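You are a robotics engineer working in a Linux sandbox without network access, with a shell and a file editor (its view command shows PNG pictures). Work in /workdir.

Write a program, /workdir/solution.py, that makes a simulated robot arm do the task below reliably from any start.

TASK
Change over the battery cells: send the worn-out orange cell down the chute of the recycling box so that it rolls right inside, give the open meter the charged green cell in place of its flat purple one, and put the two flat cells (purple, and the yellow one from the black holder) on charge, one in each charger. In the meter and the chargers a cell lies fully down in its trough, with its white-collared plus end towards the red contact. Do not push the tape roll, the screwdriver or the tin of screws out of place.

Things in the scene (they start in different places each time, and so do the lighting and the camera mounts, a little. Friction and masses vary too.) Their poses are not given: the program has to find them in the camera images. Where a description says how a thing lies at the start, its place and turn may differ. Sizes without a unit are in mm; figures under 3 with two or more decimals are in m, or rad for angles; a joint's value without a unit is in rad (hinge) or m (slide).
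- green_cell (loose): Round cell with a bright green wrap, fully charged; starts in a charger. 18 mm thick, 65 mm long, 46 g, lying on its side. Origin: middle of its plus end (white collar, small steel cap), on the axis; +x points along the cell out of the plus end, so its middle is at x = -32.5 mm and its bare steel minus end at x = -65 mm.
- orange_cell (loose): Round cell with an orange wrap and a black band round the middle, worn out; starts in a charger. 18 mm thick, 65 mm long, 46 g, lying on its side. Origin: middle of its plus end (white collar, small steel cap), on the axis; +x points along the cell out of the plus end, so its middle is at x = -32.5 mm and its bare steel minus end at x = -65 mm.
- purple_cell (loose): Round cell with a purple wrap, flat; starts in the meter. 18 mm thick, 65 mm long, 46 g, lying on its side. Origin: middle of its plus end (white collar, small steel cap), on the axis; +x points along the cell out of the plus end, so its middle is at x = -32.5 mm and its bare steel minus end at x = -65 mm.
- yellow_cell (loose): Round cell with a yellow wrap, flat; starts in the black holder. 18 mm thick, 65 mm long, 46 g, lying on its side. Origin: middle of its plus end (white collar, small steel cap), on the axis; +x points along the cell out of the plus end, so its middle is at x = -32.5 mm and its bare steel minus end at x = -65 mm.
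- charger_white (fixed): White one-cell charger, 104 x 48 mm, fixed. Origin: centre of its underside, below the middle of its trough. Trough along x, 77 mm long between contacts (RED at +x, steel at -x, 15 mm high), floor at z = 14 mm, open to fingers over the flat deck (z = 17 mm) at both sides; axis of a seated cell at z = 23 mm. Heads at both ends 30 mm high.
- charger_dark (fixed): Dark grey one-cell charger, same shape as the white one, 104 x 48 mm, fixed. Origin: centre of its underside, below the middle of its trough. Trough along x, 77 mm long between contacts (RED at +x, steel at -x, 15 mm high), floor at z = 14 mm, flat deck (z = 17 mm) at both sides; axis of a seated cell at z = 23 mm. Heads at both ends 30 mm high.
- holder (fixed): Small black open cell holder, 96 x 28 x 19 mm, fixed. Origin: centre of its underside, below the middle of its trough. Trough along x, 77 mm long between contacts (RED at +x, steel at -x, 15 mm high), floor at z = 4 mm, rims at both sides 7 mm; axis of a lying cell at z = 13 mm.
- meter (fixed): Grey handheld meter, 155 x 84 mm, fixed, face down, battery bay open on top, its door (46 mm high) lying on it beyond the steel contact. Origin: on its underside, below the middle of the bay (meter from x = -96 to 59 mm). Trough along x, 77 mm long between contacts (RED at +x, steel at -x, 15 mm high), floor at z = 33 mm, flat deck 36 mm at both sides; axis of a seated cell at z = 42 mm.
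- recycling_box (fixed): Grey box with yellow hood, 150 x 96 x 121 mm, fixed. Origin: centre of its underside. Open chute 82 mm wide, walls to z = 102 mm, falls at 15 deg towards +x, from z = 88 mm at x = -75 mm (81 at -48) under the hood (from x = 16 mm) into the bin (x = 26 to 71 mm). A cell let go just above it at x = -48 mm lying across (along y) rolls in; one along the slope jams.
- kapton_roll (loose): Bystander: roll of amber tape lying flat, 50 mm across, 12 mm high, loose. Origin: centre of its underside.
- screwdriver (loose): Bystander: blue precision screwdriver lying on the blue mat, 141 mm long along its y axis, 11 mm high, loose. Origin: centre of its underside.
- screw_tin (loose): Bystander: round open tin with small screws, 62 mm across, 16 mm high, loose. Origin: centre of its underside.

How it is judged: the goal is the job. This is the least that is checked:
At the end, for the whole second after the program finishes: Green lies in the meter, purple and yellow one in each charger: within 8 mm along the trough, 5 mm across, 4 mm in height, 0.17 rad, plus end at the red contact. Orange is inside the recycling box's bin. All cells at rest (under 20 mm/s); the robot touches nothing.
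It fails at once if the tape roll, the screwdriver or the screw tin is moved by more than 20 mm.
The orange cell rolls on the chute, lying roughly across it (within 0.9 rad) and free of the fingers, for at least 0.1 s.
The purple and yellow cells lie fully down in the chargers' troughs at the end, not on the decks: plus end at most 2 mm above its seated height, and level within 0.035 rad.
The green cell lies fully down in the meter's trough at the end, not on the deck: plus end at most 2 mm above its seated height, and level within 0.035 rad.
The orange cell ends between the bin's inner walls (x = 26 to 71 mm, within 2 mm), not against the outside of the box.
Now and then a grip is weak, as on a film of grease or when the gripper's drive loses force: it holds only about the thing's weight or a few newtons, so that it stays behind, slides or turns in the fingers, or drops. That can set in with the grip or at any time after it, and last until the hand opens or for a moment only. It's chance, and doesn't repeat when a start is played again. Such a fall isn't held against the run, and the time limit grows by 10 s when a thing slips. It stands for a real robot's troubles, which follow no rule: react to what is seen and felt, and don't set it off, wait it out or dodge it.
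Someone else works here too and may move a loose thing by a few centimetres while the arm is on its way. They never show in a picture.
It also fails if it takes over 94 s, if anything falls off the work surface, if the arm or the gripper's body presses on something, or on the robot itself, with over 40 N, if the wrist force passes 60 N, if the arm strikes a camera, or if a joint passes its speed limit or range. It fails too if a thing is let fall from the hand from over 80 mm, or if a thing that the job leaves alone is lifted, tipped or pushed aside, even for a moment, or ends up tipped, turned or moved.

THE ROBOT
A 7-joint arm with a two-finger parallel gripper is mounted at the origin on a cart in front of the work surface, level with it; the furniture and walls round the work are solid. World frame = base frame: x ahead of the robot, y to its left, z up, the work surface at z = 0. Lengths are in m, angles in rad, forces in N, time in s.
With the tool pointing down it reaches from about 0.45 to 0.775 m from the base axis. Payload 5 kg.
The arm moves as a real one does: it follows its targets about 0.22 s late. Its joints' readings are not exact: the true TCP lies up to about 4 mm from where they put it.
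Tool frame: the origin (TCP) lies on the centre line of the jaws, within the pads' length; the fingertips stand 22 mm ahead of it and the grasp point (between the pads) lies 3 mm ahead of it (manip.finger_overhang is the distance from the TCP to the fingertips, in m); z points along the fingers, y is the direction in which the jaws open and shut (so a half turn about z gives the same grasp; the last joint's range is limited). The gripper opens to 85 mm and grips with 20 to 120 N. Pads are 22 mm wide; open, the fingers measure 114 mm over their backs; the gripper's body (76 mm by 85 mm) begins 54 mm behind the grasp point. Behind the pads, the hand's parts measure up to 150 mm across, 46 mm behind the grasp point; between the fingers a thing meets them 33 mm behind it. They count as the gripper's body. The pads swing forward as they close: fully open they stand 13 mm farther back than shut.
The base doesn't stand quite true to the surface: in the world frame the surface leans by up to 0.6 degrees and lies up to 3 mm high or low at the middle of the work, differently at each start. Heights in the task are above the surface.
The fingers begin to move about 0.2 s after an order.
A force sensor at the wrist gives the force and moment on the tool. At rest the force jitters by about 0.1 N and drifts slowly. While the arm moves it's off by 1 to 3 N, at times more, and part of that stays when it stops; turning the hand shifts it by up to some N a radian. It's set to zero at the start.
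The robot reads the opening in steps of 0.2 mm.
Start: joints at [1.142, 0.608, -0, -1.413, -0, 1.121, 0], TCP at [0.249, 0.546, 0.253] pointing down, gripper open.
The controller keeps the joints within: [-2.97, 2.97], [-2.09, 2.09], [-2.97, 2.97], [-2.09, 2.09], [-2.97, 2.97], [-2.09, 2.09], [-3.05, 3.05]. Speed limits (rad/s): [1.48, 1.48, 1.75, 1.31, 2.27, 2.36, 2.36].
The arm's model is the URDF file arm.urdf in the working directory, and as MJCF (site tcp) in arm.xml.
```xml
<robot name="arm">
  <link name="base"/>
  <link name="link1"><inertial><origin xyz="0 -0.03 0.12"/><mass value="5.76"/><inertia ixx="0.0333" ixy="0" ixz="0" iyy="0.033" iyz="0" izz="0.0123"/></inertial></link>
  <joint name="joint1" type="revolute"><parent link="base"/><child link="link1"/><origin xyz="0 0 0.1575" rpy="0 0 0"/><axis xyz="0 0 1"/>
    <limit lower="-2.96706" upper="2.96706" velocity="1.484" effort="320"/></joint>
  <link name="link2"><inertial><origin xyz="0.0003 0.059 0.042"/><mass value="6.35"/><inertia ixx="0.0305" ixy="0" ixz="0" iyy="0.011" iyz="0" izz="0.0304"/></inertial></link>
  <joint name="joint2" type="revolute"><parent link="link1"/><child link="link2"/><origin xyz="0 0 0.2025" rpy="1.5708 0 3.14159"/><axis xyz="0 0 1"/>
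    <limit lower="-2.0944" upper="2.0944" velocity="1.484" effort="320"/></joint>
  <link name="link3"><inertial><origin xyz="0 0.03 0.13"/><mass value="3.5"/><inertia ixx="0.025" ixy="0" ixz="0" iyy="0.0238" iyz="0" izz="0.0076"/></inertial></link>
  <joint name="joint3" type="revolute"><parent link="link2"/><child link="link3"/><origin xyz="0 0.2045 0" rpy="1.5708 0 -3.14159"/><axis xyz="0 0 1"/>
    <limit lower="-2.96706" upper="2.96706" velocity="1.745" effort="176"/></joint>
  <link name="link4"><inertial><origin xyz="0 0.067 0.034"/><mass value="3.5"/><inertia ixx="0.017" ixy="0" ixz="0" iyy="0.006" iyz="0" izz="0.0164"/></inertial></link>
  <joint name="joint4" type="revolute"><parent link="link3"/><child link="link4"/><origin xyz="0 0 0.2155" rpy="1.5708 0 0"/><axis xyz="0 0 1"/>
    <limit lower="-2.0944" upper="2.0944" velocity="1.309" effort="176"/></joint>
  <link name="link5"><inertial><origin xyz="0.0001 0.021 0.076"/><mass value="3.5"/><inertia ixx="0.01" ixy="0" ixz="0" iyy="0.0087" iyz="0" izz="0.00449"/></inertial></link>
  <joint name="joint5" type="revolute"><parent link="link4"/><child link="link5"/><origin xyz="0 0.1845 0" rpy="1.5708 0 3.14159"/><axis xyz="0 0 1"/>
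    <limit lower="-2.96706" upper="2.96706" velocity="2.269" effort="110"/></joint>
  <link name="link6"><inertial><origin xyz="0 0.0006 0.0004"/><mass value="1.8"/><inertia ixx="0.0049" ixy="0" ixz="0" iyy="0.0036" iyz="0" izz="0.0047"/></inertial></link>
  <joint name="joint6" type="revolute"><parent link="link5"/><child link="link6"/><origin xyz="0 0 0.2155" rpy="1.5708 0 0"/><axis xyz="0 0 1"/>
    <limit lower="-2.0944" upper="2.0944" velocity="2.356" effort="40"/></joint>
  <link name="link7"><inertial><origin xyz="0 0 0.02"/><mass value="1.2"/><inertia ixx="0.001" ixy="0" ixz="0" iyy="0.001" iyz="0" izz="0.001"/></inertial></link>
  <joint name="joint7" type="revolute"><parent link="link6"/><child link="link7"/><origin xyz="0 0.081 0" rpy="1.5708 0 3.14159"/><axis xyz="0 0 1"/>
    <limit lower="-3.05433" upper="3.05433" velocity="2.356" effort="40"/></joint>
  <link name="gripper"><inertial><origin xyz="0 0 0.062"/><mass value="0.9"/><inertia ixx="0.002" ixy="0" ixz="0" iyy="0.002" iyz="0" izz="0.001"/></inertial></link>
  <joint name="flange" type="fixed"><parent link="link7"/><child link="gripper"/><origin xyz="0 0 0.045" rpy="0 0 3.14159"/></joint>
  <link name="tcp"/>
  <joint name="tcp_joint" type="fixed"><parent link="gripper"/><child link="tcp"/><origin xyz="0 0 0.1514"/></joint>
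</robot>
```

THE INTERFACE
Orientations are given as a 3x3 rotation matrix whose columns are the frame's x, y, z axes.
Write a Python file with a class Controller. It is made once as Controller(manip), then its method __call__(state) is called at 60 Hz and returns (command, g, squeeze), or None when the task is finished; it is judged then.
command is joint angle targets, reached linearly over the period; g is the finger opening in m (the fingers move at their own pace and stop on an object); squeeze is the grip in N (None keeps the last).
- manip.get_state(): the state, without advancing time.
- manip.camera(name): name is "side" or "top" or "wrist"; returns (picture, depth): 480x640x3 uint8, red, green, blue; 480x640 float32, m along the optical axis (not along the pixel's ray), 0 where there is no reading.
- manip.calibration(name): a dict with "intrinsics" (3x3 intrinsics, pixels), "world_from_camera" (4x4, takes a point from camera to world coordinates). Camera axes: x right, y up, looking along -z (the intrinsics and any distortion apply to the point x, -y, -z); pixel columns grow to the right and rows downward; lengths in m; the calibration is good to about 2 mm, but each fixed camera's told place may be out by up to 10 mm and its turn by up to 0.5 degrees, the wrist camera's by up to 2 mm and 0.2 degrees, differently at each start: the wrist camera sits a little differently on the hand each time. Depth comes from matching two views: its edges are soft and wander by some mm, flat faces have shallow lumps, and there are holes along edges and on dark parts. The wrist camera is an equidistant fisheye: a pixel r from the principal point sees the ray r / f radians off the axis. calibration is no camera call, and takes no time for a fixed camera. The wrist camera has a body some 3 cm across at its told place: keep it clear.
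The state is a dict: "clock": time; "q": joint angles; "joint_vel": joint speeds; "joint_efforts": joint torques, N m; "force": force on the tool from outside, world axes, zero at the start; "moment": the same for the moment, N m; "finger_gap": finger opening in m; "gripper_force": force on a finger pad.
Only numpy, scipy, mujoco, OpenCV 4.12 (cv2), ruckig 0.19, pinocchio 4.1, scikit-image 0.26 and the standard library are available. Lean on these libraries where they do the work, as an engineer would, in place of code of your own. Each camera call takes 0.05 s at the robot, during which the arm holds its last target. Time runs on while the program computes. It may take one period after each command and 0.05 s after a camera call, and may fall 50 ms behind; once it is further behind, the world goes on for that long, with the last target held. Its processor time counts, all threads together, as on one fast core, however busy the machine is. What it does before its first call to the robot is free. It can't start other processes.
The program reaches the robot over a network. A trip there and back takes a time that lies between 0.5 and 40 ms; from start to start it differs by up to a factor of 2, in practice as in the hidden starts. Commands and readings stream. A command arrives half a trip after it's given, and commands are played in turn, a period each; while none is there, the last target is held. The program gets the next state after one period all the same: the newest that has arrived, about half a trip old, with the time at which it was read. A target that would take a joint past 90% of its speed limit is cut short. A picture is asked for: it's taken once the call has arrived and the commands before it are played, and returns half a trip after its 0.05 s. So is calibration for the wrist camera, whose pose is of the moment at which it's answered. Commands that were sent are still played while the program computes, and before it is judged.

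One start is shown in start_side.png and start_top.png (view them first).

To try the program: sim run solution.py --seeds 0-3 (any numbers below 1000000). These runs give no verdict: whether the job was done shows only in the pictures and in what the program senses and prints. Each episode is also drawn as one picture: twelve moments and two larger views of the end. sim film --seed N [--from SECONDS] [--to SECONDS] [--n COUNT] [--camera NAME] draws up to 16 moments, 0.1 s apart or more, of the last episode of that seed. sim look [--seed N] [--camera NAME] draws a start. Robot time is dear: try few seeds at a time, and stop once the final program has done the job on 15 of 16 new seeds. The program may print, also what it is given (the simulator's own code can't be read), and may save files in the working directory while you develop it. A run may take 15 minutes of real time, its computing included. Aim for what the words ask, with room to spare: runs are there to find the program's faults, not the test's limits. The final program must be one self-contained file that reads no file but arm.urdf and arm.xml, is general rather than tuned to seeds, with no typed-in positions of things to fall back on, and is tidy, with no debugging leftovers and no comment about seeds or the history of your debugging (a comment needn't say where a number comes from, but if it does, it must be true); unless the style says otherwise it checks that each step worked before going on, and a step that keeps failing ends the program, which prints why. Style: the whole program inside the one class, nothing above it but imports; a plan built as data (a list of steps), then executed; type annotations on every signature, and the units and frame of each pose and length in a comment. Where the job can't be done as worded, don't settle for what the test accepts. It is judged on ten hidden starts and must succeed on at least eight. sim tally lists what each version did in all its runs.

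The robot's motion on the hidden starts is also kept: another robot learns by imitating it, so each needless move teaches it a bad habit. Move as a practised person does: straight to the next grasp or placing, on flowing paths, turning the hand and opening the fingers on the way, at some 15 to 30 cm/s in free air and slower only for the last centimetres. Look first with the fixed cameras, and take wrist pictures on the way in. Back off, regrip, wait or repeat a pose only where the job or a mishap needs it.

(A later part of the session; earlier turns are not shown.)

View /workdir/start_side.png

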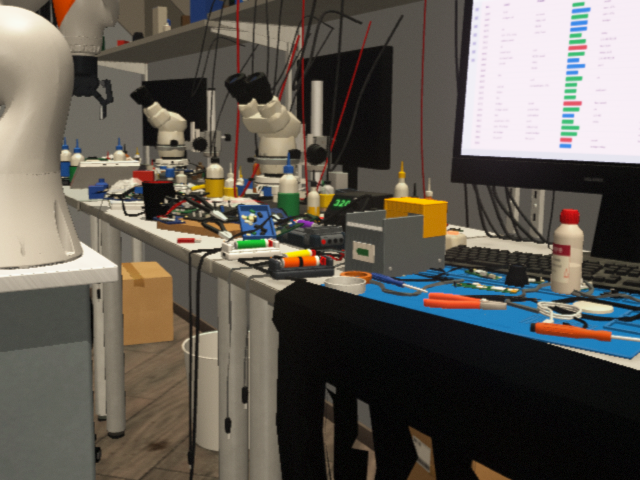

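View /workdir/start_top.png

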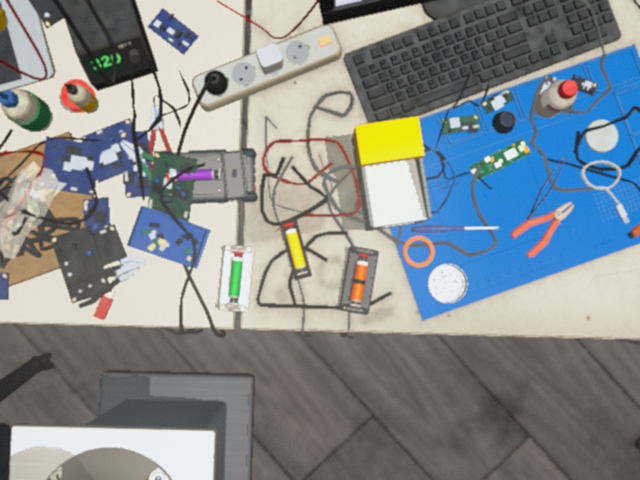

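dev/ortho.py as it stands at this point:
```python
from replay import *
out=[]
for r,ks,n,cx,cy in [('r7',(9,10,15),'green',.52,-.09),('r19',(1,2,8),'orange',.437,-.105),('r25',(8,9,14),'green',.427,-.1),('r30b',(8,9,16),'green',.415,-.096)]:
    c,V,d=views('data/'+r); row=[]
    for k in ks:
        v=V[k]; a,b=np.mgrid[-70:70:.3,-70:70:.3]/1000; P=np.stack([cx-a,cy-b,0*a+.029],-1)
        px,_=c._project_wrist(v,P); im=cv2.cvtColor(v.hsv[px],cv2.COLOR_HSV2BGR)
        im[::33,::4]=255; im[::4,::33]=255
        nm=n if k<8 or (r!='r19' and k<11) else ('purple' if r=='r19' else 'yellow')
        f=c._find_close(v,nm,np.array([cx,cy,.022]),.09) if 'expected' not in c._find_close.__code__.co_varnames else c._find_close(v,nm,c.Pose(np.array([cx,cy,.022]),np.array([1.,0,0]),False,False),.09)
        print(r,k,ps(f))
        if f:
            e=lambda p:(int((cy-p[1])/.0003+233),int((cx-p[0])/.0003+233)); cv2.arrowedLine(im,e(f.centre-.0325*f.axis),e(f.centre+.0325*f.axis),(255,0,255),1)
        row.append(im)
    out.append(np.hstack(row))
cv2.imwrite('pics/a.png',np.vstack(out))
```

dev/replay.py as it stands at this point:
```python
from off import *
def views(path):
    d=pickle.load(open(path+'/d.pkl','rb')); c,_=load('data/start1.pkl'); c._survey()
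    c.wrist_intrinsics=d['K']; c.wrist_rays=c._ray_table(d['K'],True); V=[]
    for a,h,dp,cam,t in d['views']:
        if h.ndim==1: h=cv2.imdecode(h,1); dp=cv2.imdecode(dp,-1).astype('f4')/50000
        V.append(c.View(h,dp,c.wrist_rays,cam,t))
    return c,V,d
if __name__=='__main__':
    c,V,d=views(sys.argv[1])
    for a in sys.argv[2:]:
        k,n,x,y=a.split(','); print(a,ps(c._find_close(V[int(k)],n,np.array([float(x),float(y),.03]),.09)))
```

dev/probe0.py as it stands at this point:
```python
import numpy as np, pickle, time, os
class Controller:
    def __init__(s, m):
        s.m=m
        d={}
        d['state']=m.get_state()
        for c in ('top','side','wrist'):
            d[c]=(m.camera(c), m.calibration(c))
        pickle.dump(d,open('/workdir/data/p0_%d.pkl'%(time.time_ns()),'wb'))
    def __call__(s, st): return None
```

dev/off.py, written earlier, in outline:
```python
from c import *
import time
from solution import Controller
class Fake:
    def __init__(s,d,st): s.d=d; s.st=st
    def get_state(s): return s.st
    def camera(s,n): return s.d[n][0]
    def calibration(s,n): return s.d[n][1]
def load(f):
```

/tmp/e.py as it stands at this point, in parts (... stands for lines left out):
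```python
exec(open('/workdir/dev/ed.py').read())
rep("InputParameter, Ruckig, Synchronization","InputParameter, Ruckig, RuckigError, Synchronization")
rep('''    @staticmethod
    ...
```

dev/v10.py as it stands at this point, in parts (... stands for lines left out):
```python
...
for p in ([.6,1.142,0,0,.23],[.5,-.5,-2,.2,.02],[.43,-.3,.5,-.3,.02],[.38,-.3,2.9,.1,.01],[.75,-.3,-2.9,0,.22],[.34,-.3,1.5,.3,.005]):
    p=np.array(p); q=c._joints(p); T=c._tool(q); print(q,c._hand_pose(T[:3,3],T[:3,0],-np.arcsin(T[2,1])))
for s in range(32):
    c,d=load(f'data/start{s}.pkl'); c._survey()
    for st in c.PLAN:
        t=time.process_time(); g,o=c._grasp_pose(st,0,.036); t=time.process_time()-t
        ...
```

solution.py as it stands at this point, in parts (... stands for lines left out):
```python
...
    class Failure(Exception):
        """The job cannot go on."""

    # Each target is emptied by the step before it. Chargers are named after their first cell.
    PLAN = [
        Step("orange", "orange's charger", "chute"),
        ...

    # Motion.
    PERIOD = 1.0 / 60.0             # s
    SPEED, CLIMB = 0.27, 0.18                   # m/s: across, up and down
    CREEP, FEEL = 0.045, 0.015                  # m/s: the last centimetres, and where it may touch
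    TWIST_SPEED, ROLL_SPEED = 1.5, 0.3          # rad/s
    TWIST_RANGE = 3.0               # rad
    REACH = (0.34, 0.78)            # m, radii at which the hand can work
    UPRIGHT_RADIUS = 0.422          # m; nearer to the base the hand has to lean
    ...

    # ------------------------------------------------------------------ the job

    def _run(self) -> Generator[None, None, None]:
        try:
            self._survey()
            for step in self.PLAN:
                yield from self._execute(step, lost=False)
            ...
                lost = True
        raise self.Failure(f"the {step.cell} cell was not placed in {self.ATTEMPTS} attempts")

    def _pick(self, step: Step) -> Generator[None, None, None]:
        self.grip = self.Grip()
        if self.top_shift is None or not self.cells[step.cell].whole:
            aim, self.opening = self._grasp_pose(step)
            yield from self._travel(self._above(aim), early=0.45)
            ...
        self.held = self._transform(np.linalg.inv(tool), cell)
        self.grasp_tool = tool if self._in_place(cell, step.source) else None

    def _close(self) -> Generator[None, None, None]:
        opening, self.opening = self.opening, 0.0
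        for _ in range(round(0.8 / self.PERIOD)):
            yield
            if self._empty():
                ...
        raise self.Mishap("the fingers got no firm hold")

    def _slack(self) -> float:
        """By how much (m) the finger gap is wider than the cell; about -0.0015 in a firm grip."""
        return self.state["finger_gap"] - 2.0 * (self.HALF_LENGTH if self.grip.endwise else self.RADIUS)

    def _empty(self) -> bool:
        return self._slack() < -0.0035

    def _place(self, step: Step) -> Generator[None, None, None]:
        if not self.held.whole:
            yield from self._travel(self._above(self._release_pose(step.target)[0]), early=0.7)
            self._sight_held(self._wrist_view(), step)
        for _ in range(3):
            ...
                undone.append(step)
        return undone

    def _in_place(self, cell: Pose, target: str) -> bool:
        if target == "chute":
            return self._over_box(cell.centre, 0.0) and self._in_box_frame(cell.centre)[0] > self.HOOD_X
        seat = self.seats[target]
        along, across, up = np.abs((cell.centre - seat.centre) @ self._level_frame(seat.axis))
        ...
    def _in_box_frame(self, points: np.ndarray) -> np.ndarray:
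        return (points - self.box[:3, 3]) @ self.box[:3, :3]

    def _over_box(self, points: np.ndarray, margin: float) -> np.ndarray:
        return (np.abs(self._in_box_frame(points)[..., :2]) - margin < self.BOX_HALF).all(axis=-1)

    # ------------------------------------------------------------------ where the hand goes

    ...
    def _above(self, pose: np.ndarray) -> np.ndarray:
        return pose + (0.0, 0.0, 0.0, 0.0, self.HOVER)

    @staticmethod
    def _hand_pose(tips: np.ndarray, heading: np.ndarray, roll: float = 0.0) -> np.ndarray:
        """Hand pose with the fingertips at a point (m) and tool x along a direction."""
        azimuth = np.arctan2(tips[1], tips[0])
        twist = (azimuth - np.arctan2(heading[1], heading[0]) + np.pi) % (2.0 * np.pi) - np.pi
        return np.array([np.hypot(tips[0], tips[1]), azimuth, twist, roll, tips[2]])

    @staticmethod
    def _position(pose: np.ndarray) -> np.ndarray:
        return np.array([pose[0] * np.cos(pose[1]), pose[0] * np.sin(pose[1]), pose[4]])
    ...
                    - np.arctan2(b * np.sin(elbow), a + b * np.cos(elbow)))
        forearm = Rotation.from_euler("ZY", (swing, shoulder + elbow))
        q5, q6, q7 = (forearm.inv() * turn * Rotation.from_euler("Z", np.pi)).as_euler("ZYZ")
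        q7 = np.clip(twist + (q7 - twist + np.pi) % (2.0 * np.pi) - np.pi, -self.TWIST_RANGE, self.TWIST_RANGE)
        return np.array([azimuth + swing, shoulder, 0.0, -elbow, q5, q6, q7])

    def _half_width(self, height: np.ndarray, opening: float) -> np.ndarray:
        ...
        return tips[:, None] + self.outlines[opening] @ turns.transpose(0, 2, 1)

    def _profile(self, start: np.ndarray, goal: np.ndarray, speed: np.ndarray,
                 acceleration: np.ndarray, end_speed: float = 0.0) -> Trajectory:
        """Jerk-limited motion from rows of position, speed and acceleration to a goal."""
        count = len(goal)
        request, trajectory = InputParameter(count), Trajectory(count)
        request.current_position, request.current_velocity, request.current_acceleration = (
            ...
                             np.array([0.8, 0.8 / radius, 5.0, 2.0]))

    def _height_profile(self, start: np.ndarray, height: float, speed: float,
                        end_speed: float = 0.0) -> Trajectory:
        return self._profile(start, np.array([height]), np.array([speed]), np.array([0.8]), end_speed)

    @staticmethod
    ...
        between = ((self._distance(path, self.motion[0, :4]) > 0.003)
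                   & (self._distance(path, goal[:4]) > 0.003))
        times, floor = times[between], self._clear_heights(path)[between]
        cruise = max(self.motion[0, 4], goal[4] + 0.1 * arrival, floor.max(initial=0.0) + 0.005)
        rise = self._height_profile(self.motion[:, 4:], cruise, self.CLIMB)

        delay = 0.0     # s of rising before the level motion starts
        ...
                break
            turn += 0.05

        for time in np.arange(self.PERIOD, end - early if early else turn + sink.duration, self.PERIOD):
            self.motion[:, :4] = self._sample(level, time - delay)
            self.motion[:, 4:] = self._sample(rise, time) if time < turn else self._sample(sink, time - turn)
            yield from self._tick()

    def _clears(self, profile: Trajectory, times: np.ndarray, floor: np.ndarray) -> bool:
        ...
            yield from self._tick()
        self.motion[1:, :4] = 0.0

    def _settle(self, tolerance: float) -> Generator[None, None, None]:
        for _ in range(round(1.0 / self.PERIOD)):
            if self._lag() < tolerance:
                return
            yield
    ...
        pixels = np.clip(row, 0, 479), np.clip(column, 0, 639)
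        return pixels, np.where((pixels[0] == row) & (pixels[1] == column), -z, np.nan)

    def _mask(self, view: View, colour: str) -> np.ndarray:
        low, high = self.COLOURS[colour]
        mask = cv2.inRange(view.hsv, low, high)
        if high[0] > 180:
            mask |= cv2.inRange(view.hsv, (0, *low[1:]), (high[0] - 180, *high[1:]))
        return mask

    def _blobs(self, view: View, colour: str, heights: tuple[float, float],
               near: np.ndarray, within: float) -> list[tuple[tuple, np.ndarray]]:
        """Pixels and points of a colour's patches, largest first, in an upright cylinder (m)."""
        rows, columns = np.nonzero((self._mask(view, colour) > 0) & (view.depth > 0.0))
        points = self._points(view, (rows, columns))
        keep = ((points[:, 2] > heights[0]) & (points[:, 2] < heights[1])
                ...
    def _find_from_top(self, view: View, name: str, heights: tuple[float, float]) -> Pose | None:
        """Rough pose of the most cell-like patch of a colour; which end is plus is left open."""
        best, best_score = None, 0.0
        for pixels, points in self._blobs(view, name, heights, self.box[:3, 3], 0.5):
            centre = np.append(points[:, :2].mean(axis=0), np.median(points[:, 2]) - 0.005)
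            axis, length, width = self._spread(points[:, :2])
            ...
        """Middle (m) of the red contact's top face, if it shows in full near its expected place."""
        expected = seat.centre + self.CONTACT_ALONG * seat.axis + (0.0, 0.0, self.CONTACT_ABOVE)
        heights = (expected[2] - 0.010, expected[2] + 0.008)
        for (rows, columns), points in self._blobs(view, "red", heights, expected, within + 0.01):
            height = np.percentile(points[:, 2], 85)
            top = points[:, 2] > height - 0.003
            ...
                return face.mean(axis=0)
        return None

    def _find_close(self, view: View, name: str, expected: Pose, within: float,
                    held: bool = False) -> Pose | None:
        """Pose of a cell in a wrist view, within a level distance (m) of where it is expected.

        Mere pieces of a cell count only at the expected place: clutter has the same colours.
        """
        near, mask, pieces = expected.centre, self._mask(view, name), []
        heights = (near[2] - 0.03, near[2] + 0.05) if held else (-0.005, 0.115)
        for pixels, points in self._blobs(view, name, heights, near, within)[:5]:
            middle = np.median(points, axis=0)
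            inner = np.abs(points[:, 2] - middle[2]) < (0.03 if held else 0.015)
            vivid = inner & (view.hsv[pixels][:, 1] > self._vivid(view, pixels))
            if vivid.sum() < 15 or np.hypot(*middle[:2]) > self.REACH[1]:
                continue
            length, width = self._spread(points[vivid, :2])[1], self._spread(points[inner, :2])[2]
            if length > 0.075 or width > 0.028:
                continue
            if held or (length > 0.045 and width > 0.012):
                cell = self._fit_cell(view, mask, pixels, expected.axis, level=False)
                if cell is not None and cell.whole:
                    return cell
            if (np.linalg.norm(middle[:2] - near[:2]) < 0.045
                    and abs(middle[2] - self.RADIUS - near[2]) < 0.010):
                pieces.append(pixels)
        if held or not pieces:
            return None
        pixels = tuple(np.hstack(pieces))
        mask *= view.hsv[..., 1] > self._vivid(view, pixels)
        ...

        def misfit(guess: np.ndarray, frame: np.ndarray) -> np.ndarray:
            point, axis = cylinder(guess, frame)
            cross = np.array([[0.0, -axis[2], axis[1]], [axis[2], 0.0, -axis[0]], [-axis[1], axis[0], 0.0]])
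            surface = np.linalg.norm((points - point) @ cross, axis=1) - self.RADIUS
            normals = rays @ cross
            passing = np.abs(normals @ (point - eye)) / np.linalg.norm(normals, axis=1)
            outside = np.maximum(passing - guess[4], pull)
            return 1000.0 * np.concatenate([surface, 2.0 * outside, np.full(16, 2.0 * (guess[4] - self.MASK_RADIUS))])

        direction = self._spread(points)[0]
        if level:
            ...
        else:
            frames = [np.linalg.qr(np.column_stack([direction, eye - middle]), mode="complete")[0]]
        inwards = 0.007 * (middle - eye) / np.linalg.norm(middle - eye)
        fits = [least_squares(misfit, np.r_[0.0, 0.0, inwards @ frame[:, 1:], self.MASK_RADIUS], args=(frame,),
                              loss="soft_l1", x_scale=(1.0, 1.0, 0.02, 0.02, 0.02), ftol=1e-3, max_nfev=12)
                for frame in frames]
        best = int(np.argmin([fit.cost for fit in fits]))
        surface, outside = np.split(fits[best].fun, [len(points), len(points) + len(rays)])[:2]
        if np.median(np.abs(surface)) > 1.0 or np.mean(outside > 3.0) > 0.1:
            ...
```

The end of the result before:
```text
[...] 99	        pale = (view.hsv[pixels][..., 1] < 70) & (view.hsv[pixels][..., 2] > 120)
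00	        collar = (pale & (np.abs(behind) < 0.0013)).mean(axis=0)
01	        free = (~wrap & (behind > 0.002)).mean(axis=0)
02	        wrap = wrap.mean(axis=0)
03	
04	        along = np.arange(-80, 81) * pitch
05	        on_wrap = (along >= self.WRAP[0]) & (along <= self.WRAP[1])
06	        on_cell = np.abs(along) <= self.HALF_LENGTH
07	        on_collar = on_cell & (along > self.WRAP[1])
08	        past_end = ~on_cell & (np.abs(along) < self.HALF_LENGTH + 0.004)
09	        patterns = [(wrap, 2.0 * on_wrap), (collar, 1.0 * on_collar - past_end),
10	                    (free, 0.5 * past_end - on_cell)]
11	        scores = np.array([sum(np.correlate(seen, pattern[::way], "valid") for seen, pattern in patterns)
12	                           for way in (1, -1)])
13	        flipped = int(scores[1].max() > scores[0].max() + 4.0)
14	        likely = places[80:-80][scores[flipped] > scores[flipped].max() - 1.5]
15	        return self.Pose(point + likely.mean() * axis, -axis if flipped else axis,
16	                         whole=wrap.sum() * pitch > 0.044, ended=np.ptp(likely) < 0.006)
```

```bash
cd /workdir; cat > /tmp/e.py <<'E'
exec(open('/workdir/dev/ed.py').read())
between("    def _mask(","        if high[0] > 180:",'''    def _mask(self, view: View, colour: str, saturation: float = 1.0) -> np.ndarray:
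        """Pixels of a colour, with its least saturation scaled by a factor."""
        (hue, vividness, value), high = self.COLOURS[colour]
        low = (hue, int(saturation * vividness), value)
        mask = cv2.inRange(view.hsv, low, high)
''')
rep("def _blobs(self, view: View, colour: str, heights","def _blobs(self, view: View, mask: np.ndarray, heights")
rep("Pixels and points of a colour's patches","Pixels and points of a mask's patches")
rep("np.nonzero((self._mask(view, colour) > 0) & (view.depth > 0.0))","np.nonzero((mask > 0) & (view.depth > 0.0))")
rep("in self._blobs(view, name, heights, self.box[:3, 3], 0.5):","in self._blobs(view, self._mask(view, name), heights, self.box[:3, 3], 0.5):")
rep('''        for (rows, columns), points in self._blobs(view, "red", heights''','''        mask = self._mask(view, "red")
        for (rows, columns), points in self._blobs(view, mask, heights''')
between("    def _find_close(","        heights = (near[2] - 0.03",'''    def _find_close(self, view: View, name: str, expected: Pose, within: float,
                    held: bool = False) -> Pose | None:
        """Pose of a cell in a wrist view, within a level distance (m) of where it is expected.

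        Glare can wash the wrap out, so a paler colour counts too if it makes a whole cell.
        """
        mask = self._mask(view, name)
        cell, pieces = self._find_whole(view, mask, expected, within, held)
        if cell is None:
            cell, _ = self._find_whole(view, self._mask(view, name, 0.7), expected, within, held)
        if cell is not None or held or not pieces:
            return cell
        pixels = tuple(np.hstack(pieces))
        mask *= view.hsv[..., 1] > self._vivid(view, pixels)
        cell = self._fit_cell(view, mask, pixels, expected.axis, level=True)
        return cell and cell._replace(whole=False)

    def _find_whole(self, view: View, mask: np.ndarray, expected: Pose, within: float,
                    held: bool) -> tuple[Pose | None, list[tuple]]:
        """A whole cell in a mask or else the pixels of patches that may be pieces of it.

        Pieces count only at the expected place, as there is clutter of the same colours.
        """
        near, pieces = expected.centre, []
''')
rep("self._blobs(view, name, heights, near, within)[:5]","self._blobs(view, mask, heights, near, within)[:5]")
rep('''                if cell is not None and cell.whole:
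                    return cell
''','''                if cell is not None and cell.whole:
                    return cell, []
''')
between("        if held or not pieces:\n            return None","    @staticmethod\n    def _vivid","        return None, pieces\n\n")
rep('''        cruise = max(self.motion[0, 4], goal[4] + 0.1 * arrival, floor.max(initial=0.0) + 0.005)
''','''        coasting = self.motion[0, 4] + 0.13 * max(self.motion[1, 4], 0.0)     # m, where a rise can end
        cruise = max(coasting, goal[4] + 0.1 * arrival, floor.max(initial=0.0) + 0.005)
''')
rep('''        for time in np.arange(self.PERIOD, end - early if early else turn + sink.duration, self.PERIOD):
            self.motion[:, :4] = self._sample(level, time - delay)
            self.motion[:, 4:] = self._sample(rise, time) if time < turn else self._sample(sink, time - turn)
''','''        duration = end - early if early else turn + sink.duration
        for time in np.arange(self.PERIOD, duration, self.PERIOD):
            self.motion[:, :4] = self._sample(level, time - delay)
            self.motion[:, 4:] = (self._sample(rise, time) if time < turn
                                  else self._sample(sink, time - turn))
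''')
rep('''        q7 = np.clip(twist + (q7 - twist + np.pi) % (2.0 * np.pi) - np.pi, -self.TWIST_RANGE, self.TWIST_RANGE)
''','''        q7 = np.clip(np.unwrap([twist, q7])[1], -self.TWIST_RANGE, self.TWIST_RANGE)
''')
rep('''            return 1000.0 * np.concatenate([surface, 2.0 * outside, np.full(16, 2.0 * (guess[4] - self.MASK_RADIUS))])
''','''            size = np.full(16, guess[4] - self.MASK_RADIUS)
            return 1000.0 * np.concatenate([surface, 2.0 * outside, 2.0 * size])    # mm, weighted
''')
rep('''            cross = np.array([[0.0, -axis[2], axis[1]], [axis[2], 0.0, -axis[0]], [-axis[1], axis[0], 0.0]])
''','''            cross = np.cross(np.eye(3), axis)
''')
rep('''        fits = [least_squares(misfit, np.r_[0.0, 0.0, inwards @ frame[:, 1:], self.MASK_RADIUS], args=(frame,),
                              loss="soft_l1", x_scale=(1.0, 1.0, 0.02, 0.02, 0.02), ftol=1e-3, max_nfev=12)
''','''        fits = [least_squares(misfit, np.r_[0.0, 0.0, inwards @ frame[:, 1:], self.MASK_RADIUS],
                              args=(frame,), loss="soft_l1", x_scale=(1.0, 1.0, 0.02, 0.02, 0.02),
                              ftol=1e-3, max_nfev=12)
''')
rep('''    def _run(self) -> Generator[None, None, None]:
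''','''    def _run(self) -> Generator[None, None, None]:
        """Looks, works through the plan, then checks that no cell was disturbed meanwhile."""
''')
rep('''    def _pick(self, step: Step) -> Generator[None, None, None]:
''','''    def _pick(self, step: Step) -> Generator[None, None, None]:
        """Comes down on the cell, aiming anew by the pictures on the way in, and grips it."""
''')
rep('''    def _close(self) -> Generator[None, None, None]:
''','''    def _close(self) -> Generator[None, None, None]:
        """Shuts the fingers and returns once they press on something as thick as the cell."""
''')
rep('''    def _place(self, step: Step) -> Generator[None, None, None]:
''','''    def _place(self, step: Step) -> Generator[None, None, None]:
        """Carries the held cell to its target, lets it go, and checks it on the way up."""
''')
rep('''    def _in_place(self, cell: Pose, target: str) -> bool:
''','''    def _in_place(self, cell: Pose, target: str) -> bool:
        """Whether a cell lies fully down in a trough, or has passed under the box's hood."""
''')
rep('''    def _settle(self, tolerance: float) -> Generator[None, None, None]:
''','''    def _settle(self, tolerance: float) -> Generator[None, None, None]:
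        """Waits for the arm to come within a distance (m) of its command."""
''')
rep('''    def _over_box(self, points: np.ndarray, margin: float) -> np.ndarray:
''','''    def _over_box(self, points: np.ndarray, margin: float) -> np.ndarray:
        """Whether points (m) are within a margin (m) of the box, seen from above."""
''')
rep('''                        end_speed: float = 0.0) -> Trajectory:
        return self._profile(start, np.array([height])''','''                        end_speed: float = 0.0) -> Trajectory:
        """Motion to a height (m) at up to a speed (m/s), passing it at `end_speed` (m/s, up)."""
        return self._profile(start, np.array([height])''')
rep("about -0.0015 in a firm grip","slightly negative in a firm grip")
rep("    SPEED, CLIMB = 0.27, 0.18                   # m/s: across, up and down\n    CREEP, FEEL = 0.045, 0.015                  # m/s: the last centimetres, and where it may touch\n    TWIST_SPEED, ROLL_SPEED = 1.5, 0.3          # rad/s","    SPEED, CLIMB = 0.27, 0.18       # m/s: across, up and down\n    CREEP, FEEL = 0.045, 0.015      # m/s: the last centimetres, and where the hand may touch\n    TWIST_SPEED = 1.55              # rad/s\n    ROLL_SPEED = 0.3                # rad/s")
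rep("# Each target is emptied by the step before it.","# Each trough is emptied before it is a target.")
save()
E
python /tmp/e.py; awk 'length>110{print FILENAME": "FNR": "length}' solution.py; python dev/ortho.py; cat > dev/v14.py <<'E'
from replay import *
c,V,d=views('data/r53'); e=c.Pose(np.array([.436,-.281,.023]),np.array([1.,0,0])); print(ps(c._find_close(V[8],'green',e,.09)))
# trough from its contact when the cell is not in it
st=c.PLAN[2]; top=c.Pose(np.array([.430,-.287,.021]),np.array([np.cos(.22),np.sin(.22),0]),True,False)
c.seats[st.source]=c.top_seats[st.source]=c.cells['green']=top
print(c._sight(V[16],st),ps(c.seats[st.source]),c.top_shift)
E
python dev/v14.py; sed -n '/def _survey/,/def _sight(/p' solution.py
for s in $(seq 100 139); do sim run dev/probe0.py --seeds $s >/dev/null; mv data/p0_* data/start$s.pkl; done
cat > dev/v15.py <<'E'
from off import *
for s in range(100,140):
    c,d=load(f'data/start{s}.pkl')
    try:
        c._survey(); r=[c._grasp_pose(st)[0][3] for st in c.PLAN]
        print(s,*['(%.0f %.0f %.2f%s)'%(*p.centre[:2]*1e3,np.arctan2(p.axis[1],p.axis[0]),'' if p.whole else ' PART') for p in c.cells.values()],(c.box[:2,3]*1000).round(),'%.2f'%np.arctan2(c.box[1,0],c.box[0,0]),r if any(r) else '')
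    except c.Failure as e: print(s,'FAIL',e)
E
python dev/v15.py
```

```text
solution.py: 875: 111
r7 9 (521.0 -84.5 23.9 y-0.062 p0.000 -E)
r7 10 (520.7 -91.8 24.5 y-0.292 p0.000 -E)
r7 15 (518.2 -86.2 24.7 y-0.102 p-0.000 -E)
r19 1 (437.4 -105.7 21.2 y-0.018 p-0.000 -E)
r19 2 (438.0 -105.2 21.8 y-0.039 p-0.000 --)
r19 8 (434.8 -104.4 22.5 y0.012 p-0.000 -E)
r25 8 (427.7 -97.6 22.3 y-0.030 p-0.000 -E)
r25 9 (428.1 -98.6 22.7 y-0.038 p-0.000 -E)
r25 14 (426.7 -98.8 22.1 y-0.058 p-0.000 -E)
r30b 8 (408.6 -94.5 19.5 y-0.123 p-0.000 --)
r30b 9 (419.3 -93.9 19.0 y-0.068 p-0.000 -E)
r30b 16 (417.3 -100.0 20.0 y-0.323 p-0.000 -E)
(435.9 -281.4 23.1 y0.226 p-0.010 WE)
False (438.5 -280.5 23.2 y0.220 p0.000 W-) [0.0085 0.0065 0.0022]
    def _survey(self) -> None:
        """Calibrates the cameras and finds the layout before the arm moves."""
        self._calibrate_wrist()
        calibration = self.manip.calibration("top")
        self.top_rays = self._ray_table(calibration["intrinsics"], fisheye=False)
        self.top_camera = np.array(calibration["world_from_camera"])
        view = self._top_view()
        cloud = self._cloud(view, 2)
        radius = np.hypot(cloud[:, 0], cloud[:, 1])
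        on_surface = (np.abs(cloud[:, 2]) < 0.02) & (radius > self.REACH[0]) & (radius < self.REACH[1])
        surface = (0.0, 0.0, np.percentile(cloud[on_surface, 2], 35))
        self.top_camera[:3, 3] -= surface
        self._map_heights(view, cloud - surface)
        self._find_box(view)
        # The depth picture blurs the box's thin walls away, so they go into the map as known.
        walls = np.mgrid[-0.083:0.083:0.002, -0.056:0.056:0.002].reshape(2, -1).T
        spots = self._map_index(walls @ self.box[:2, :2].T + self.box[:2, 3])
        self.heights[spots] = np.maximum(self.heights[spots], self.WALL_TOP)
        for step in self.PLAN:
            height = self.SEAT_HEIGHT[step.source]
            cell = self._find_from_top(view, step.cell, (height - 0.010, height + 0.022))
            if cell is None:
                raise self.Failure(f"the top camera does not show the {step.cell} cell")
            cell.centre[2] = height
            self.cells[step.cell] = self.seats[step.source] = self._face_contact(view, cell)
        self.top_seats = dict(self.seats)

    def _calibrate_wrist(self) -> None:
        """Takes the camera's told place on the hand and trims it by how it sees the open pads."""
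        calibration = self.manip.calibration("wrist")
        self.wrist_intrinsics = calibration["intrinsics"]
        self.wrist_rays = self._ray_table(self.wrist_intrinsics, fisheye=True)
        self.wrist_mount = np.linalg.inv(self._tool(self.state["q"])) @ calibration["world_from_camera"]
        view = self._wrist_view()._replace(camera=self.wrist_mount)
        points = self._points(view, np.nonzero((view.depth > 0.02) & (view.depth < 0.2)))
        eye, errors = self.wrist_mount[:3, 3], []
        for side in (1.0, -1.0):
            beyond = side * points[:, 1] - self.state["finger_gap"] / 2.0
            on_pad = (points[:, 2] > -0.040) & (points[:, 2] < -0.022)
            flank = points[on_pad & (beyond > 0.002) & (beyond < 0.0055) & (points[:, 0] > 0.005)]
            face = points[on_pad & (np.abs(beyond) < 0.004) & (np.abs(points[:, 0]) < 0.006)]
            if min(len(flank), len(face)) < 20:
                return
            x = np.median(flank[:, 0])
            flat = eye + (points - eye) * (x - eye[0]) / (points[:, :1] - eye[0])
            beyond = side * flat[:, 1] - self.state["finger_gap"] / 2.0
            tip = np.percentile(flat[(beyond > 0.0015) & (beyond < 0.0055)
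                                     & (np.abs(flat[:, 2] + 0.022) < 0.025), 2], 99)
            errors.append((x - self.PAD_CORNER[0], np.median(face[:, 1]), tip - self.PAD_CORNER[1]))
        self.wrist_mount[:3, 3] -= np.clip(np.mean(errors, axis=0), -0.002, 0.002)

    def _map_heights(self, view: View, cloud: np.ndarray) -> None:
        """Height map (m) of the scene; what lies outside the picture is crossed at start height."""
        corners = self._on_plane(view, ([0, 0, 479, 479], [0, 639, 639, 0]), 0.05)
        self.heights = np.full((self.MAP_SIZE,) * 2, self.motion[0, 4] - 0.03, np.float32)
        cv2.fillConvexPoly(self.heights, np.column_stack(self._map_index(corners[:, :2])[::-1]), 0.02)
        np.maximum.at(self.heights, self._map_index(cloud[:, :2]), cloud[:, 2].astype(np.float32))
        self.heights = cv2.dilate(self.heights, np.ones((5, 5), np.uint8))

    def _find_box(self, view: View) -> None:
        """Finds the recycling box by its yellow hood; the chute is on the hood's higher side."""
        count, labels, stats, _ = cv2.connectedComponentsWithStats(self._mask(view, "hood"))
        for label in np.argsort(-stats[1:, cv2.CC_STAT_AREA])[:6] + 1:
            patch = (labels == label) & (view.depth > 0.0)
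            if not patch.any() or abs(np.median(self._points(view, np.nonzero(patch))[:, 2])
                                      - self.HOOD_TOP) > 0.015:
                continue
            lit = (labels == label) & (view.hsv[..., 2] > 0.8 * np.median(view.hsv[patch, 2]))
            top = self._on_plane(view, np.nonzero(lit), self.HOOD_TOP)[:, :2]
            centre, size, angle = cv2.minAreaRect(top.astype(np.float32))
            if np.abs(np.sort(size) - self.HOOD_SIZE).max() > 0.015:
                continue
            angle = np.radians(angle + 90.0 * (size[0] > size[1]))
            heading = np.array([np.cos(angle), np.sin(angle)])
            sides = centre + np.outer((0.07, -0.07), heading)
            ahead, behind = self.heights[self._map_index(sides)]
            heading *= np.copysign(1.0, abs(ahead - self.RELEASE_FLOOR) - abs(behind - self.RELEASE_FLOOR))
            self.box[:3, :3] = self._level_frame(heading)
            self.box[:2, 3] = centre - self.HOOD_CENTRE_X * heading
            return
        raise self.Failure("the top camera does not show the recycling box")

    def _find_from_top(self, view: View, name: str, heights: tuple[float, float]) -> Pose | None:
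        """Rough pose of the most cell-like patch of a colour; which end is plus is left open."""
        best, best_score = None, 0.0
        for pixels, points in self._blobs(view, self._mask(view, name), heights, self.box[:3, 3], 0.5):
            centre = np.append(points[:, :2].mean(axis=0), np.median(points[:, 2]) - 0.005)
            axis, length, width = self._spread(points[:, :2])
            saturation, value = np.median(view.hsv[pixels], axis=0)[1:] / 255.0
            score = len(points) * (saturation * value) ** 3
            if (length < 0.068 and 0.007 < width < 0.025 and score > best_score
                    and np.hypot(*centre[:2]) < self.REACH[1]):
                whole = length > 0.048 and width > 0.012
                best, best_score = self.Pose(centre, np.append(axis, 0.0), whole, False), score
        return best

    def _face_contact(self, view: View, cell: Pose) -> Pose:
        """Points a seated cell's axis at the red contact or, if none shows, at what hides it."""
        frame = self._level_frame(cell.axis)
        red = (self._on_plane(view, np.nonzero(self._mask(view, "red")), cell.centre[2]) - cell.centre) @ frame
        red = red[(np.abs(red[:, 0]) < (0.048 if cell.whole else 0.07)) & (np.abs(red[:, 1]) < 0.008)]
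        cloud = (self._cloud(view, 3) - cell.centre) @ frame
        cloud = cloud[(np.abs(cloud[:, 0]) < 0.055) & (np.abs(cloud[:, 1]) < 0.015)]
        votes = np.sign(red[:, 0]).sum() if len(red) > 8 else np.cov(cloud[:, 0], cloud[:, 2])[0, 1]
        axis = np.copysign(1.0, votes) * cell.axis
        return cell._replace(centre=cell.centre - np.mean(self.WRAP) * axis, axis=axis)

    # ------------------------------------------------------------------ close looks

    def _sight_ahead(self, view: View, step: Step) -> None:
        """A look from afar: at a partly hidden cell, and at any that shows the top camera's error."""
        for other in [step] + [other for other in self.PLAN if other != step]:
            if not self.cells[other.cell].whole:
                if other == step:
                    self._sight(view, step)
            elif self.top_shift is None:
                cell = self._find_close(view, other.cell, self.cells[other.cell], 0.06)
                if cell is not None and cell.whole and self._lies_in(cell, self.seats[other.source], None):
                    self._shift_layout(cell.centre - self.top_seats[other.source].centre)

    def _sight(self, view: View, step: Step) -> bool:
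100 (408 -203 0.19) (554 -441 1.58) (379 -391 -0.24) (383 -300 -0.46) [ 559. -240.] 0.01 
101 (393 -375 -0.22) (558 -436 1.57) (409 -183 0.20) (406 -289 0.27) [ 562. -228.] -0.05 
102 (400 -183 0.02) (570 -230 1.76) (422 -379 -0.11) (434 -280 -0.03) [ 569. -421.] 0.08 
103 (407 -277 0.08) (553 -221 1.43) (396 -361 0.17) (398 -178 0.16) [ 556. -397.] 0.06 
104 (370 -266 -0.05) (549 -414 1.57) (402 -184 -0.19) (423 -363 0.03) [ 545. -230.] 0.01 
105 FAIL the top camera does not show the green cell
106 (414 -205 -0.17) (558 -446 1.39) (388 -310 -0.03) (397 -394 -0.32) [ 555. -236.] 0.07 
107 (412 -200 -0.05) (558 -447 1.49) (438 -381 0.24) (404 -286 0.12) [ 552. -243.] 0.01 
108 (399 -385 0.19) (536 -168 1.45) (382 -291 -0.09) (411 -194 0.03) [ 556. -446.] 0.13 
109 (399 -288 0.03) (553 -452 1.68) (422 -385 -0.09) (396 -199 0.01) [ 556. -249.] 0.06 
110 (397 -192 0.10) (534 -427 1.63) (370 -356 -0.01) (377 -279 -0.18) [ 539. -221.] -0.04 
111 (392 -206 0.23) (583 -193 1.71) (472 -286 0.06) (369 -395 -0.16) [ 550. -439.] -0.16 
112 (427 -273 0.02) (565 -212 1.42) (389 -357 -0.15) (398 -180 -0.18) [ 561. -412.] -0.04 
113 (400 -192 -0.18) (562 -434 1.66) (402 -293 0.06) (389 -374 0.15) [ 592. -242.] 0.14 
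114 (419 -279 -0.08) (553 -201 1.53) (374 -360 -0.18) (392 -192 -0.32) [ 546. -436.] 0.14 
115 (392 -383 -0.10) (551 -418 1.68) (377 -194 0.30 PART) (443 -294 -0.36) [ 555. -213.] -0.12 [np.float64(0.0), np.float64(0.0), np.float64(0.0), np.float64(0.18)]
116 (388 -174 0.01) (555 -404 1.48) (405 -375 0.21) (377 -290 -0.32) [ 557. -214.] -0.14 
117 (367 -274 -0.10) (543 -412 1.70) (389 -363 -0.08) (405 -191 -0.15) [ 552. -227.] -0.15 
118 (493 -305 0.15) (560 -130 1.72 PART) (386 -184 -0.05) (387 -376 -0.06) [ 555. -420.] 0.09 
119 (410 -284 -0.24) (551 -416 1.50) (416 -177 -0.18) (401 -369 -0.06) [ 552. -226.] 0.16 
120 (392 -289 0.08) (555 -431 1.51) (426 -387 -0.07) (410 -204 0.22) [ 559. -246.] -0.02 
121 (384 -201 -0.17) (573 -134 1.42) (386 -397 0.14) (373 -311 -0.17) [ 547. -428.] -0.07 
122 (474 -309 -0.22) (546 -443 1.54) (399 -200 -0.14) (372 -386 -0.31) [ 543. -228.] -0.15 [np.float64(0.24), np.float64(0.0), np.float64(0.0), np.float64(0.0)]
123 (388 -256 -0.12) (567 -426 1.59) (391 -363 -0.16) (411 -189 -0.18) [ 568. -224.] 0.02 
124 (492 -316 0.04) (575 -440 1.58) (424 -188 0.13) (387 -391 0.02) [ 573. -223.] -0.16 [np.float64(0.1), np.float64(0.0), np.float64(0.0), np.float64(0.0)]
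125 (389 -354 0.18) (544 -420 1.40) (401 -193 -0.17 PART) (384 -282 0.15) [ 545. -243.] 0.09 
126 (389 -185 0.22) (554 -431 1.48) (429 -283 0.24) (388 -390 -0.14) [ 545. -121.] 0.08 
127 (387 -365 0.15) (563 -427 1.49) (392 -284 0.20) (395 -190 -0.22) [ 560. -223.] 0.13 
128 (387 -285 0.17) (560 -421 1.49) (401 -381 -0.04) (406 -191 -0.11) [ 561. -238.] -0.16 
129 (393 -367 -0.16) (548 -421 1.47) (400 -197 0.06) (418 -295 -0.33) [ 542. -180.] 0.06 
130 (406 -280 -0.01) (558 -434 1.57) (409 -380 -0.07) (401 -193 0.22) [ 556. -225.] 0.11 
131 (391 -190 -0.06) (556 -433 1.41) (393 -296 0.03) (444 -375 0.62) [ 550. -232.] 0.11 
132 (399 -192 0.21) (559 -418 1.46) (396 -368 0.19) (408 -282 0.53) [ 565. -241.] -0.18 
133 (410 -285 0.18) (559 -419 1.58) (409 -373 0.03) (424 -184 0.07) [ 567. -228.] 0.05 
134 (399 -399 0.13) (538 -244 1.66) (412 -279 -0.10) (414 -199 -0.03) [ 561. -442.] 0.11 
135 (390 -292 0.04) (546 -420 1.50) (382 -393 0.24) (397 -200 -0.24) [ 556. -226.] 0.08 
136 (400 -178 0.16) (602 -209 1.63) (419 -367 0.19 PART) (398 -254 0.13) [ 559. -417.] -0.10 
137 (390 -365 -0.08) (549 -423 1.56) (402 -189 0.06) (366 -271 0.18) [ 548. -226.] 0.02 
138 (415 -282 0.07) (555 -248 1.39) (383 -398 0.04 PART) (403 -198 0.22) [ 558. -428.] 0.18 
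139 (405 -197 -0.14) (556 -421 1.50) (402 -339 -0.21) (531 -273 0.02) [ 536. -103.] -0.01
```

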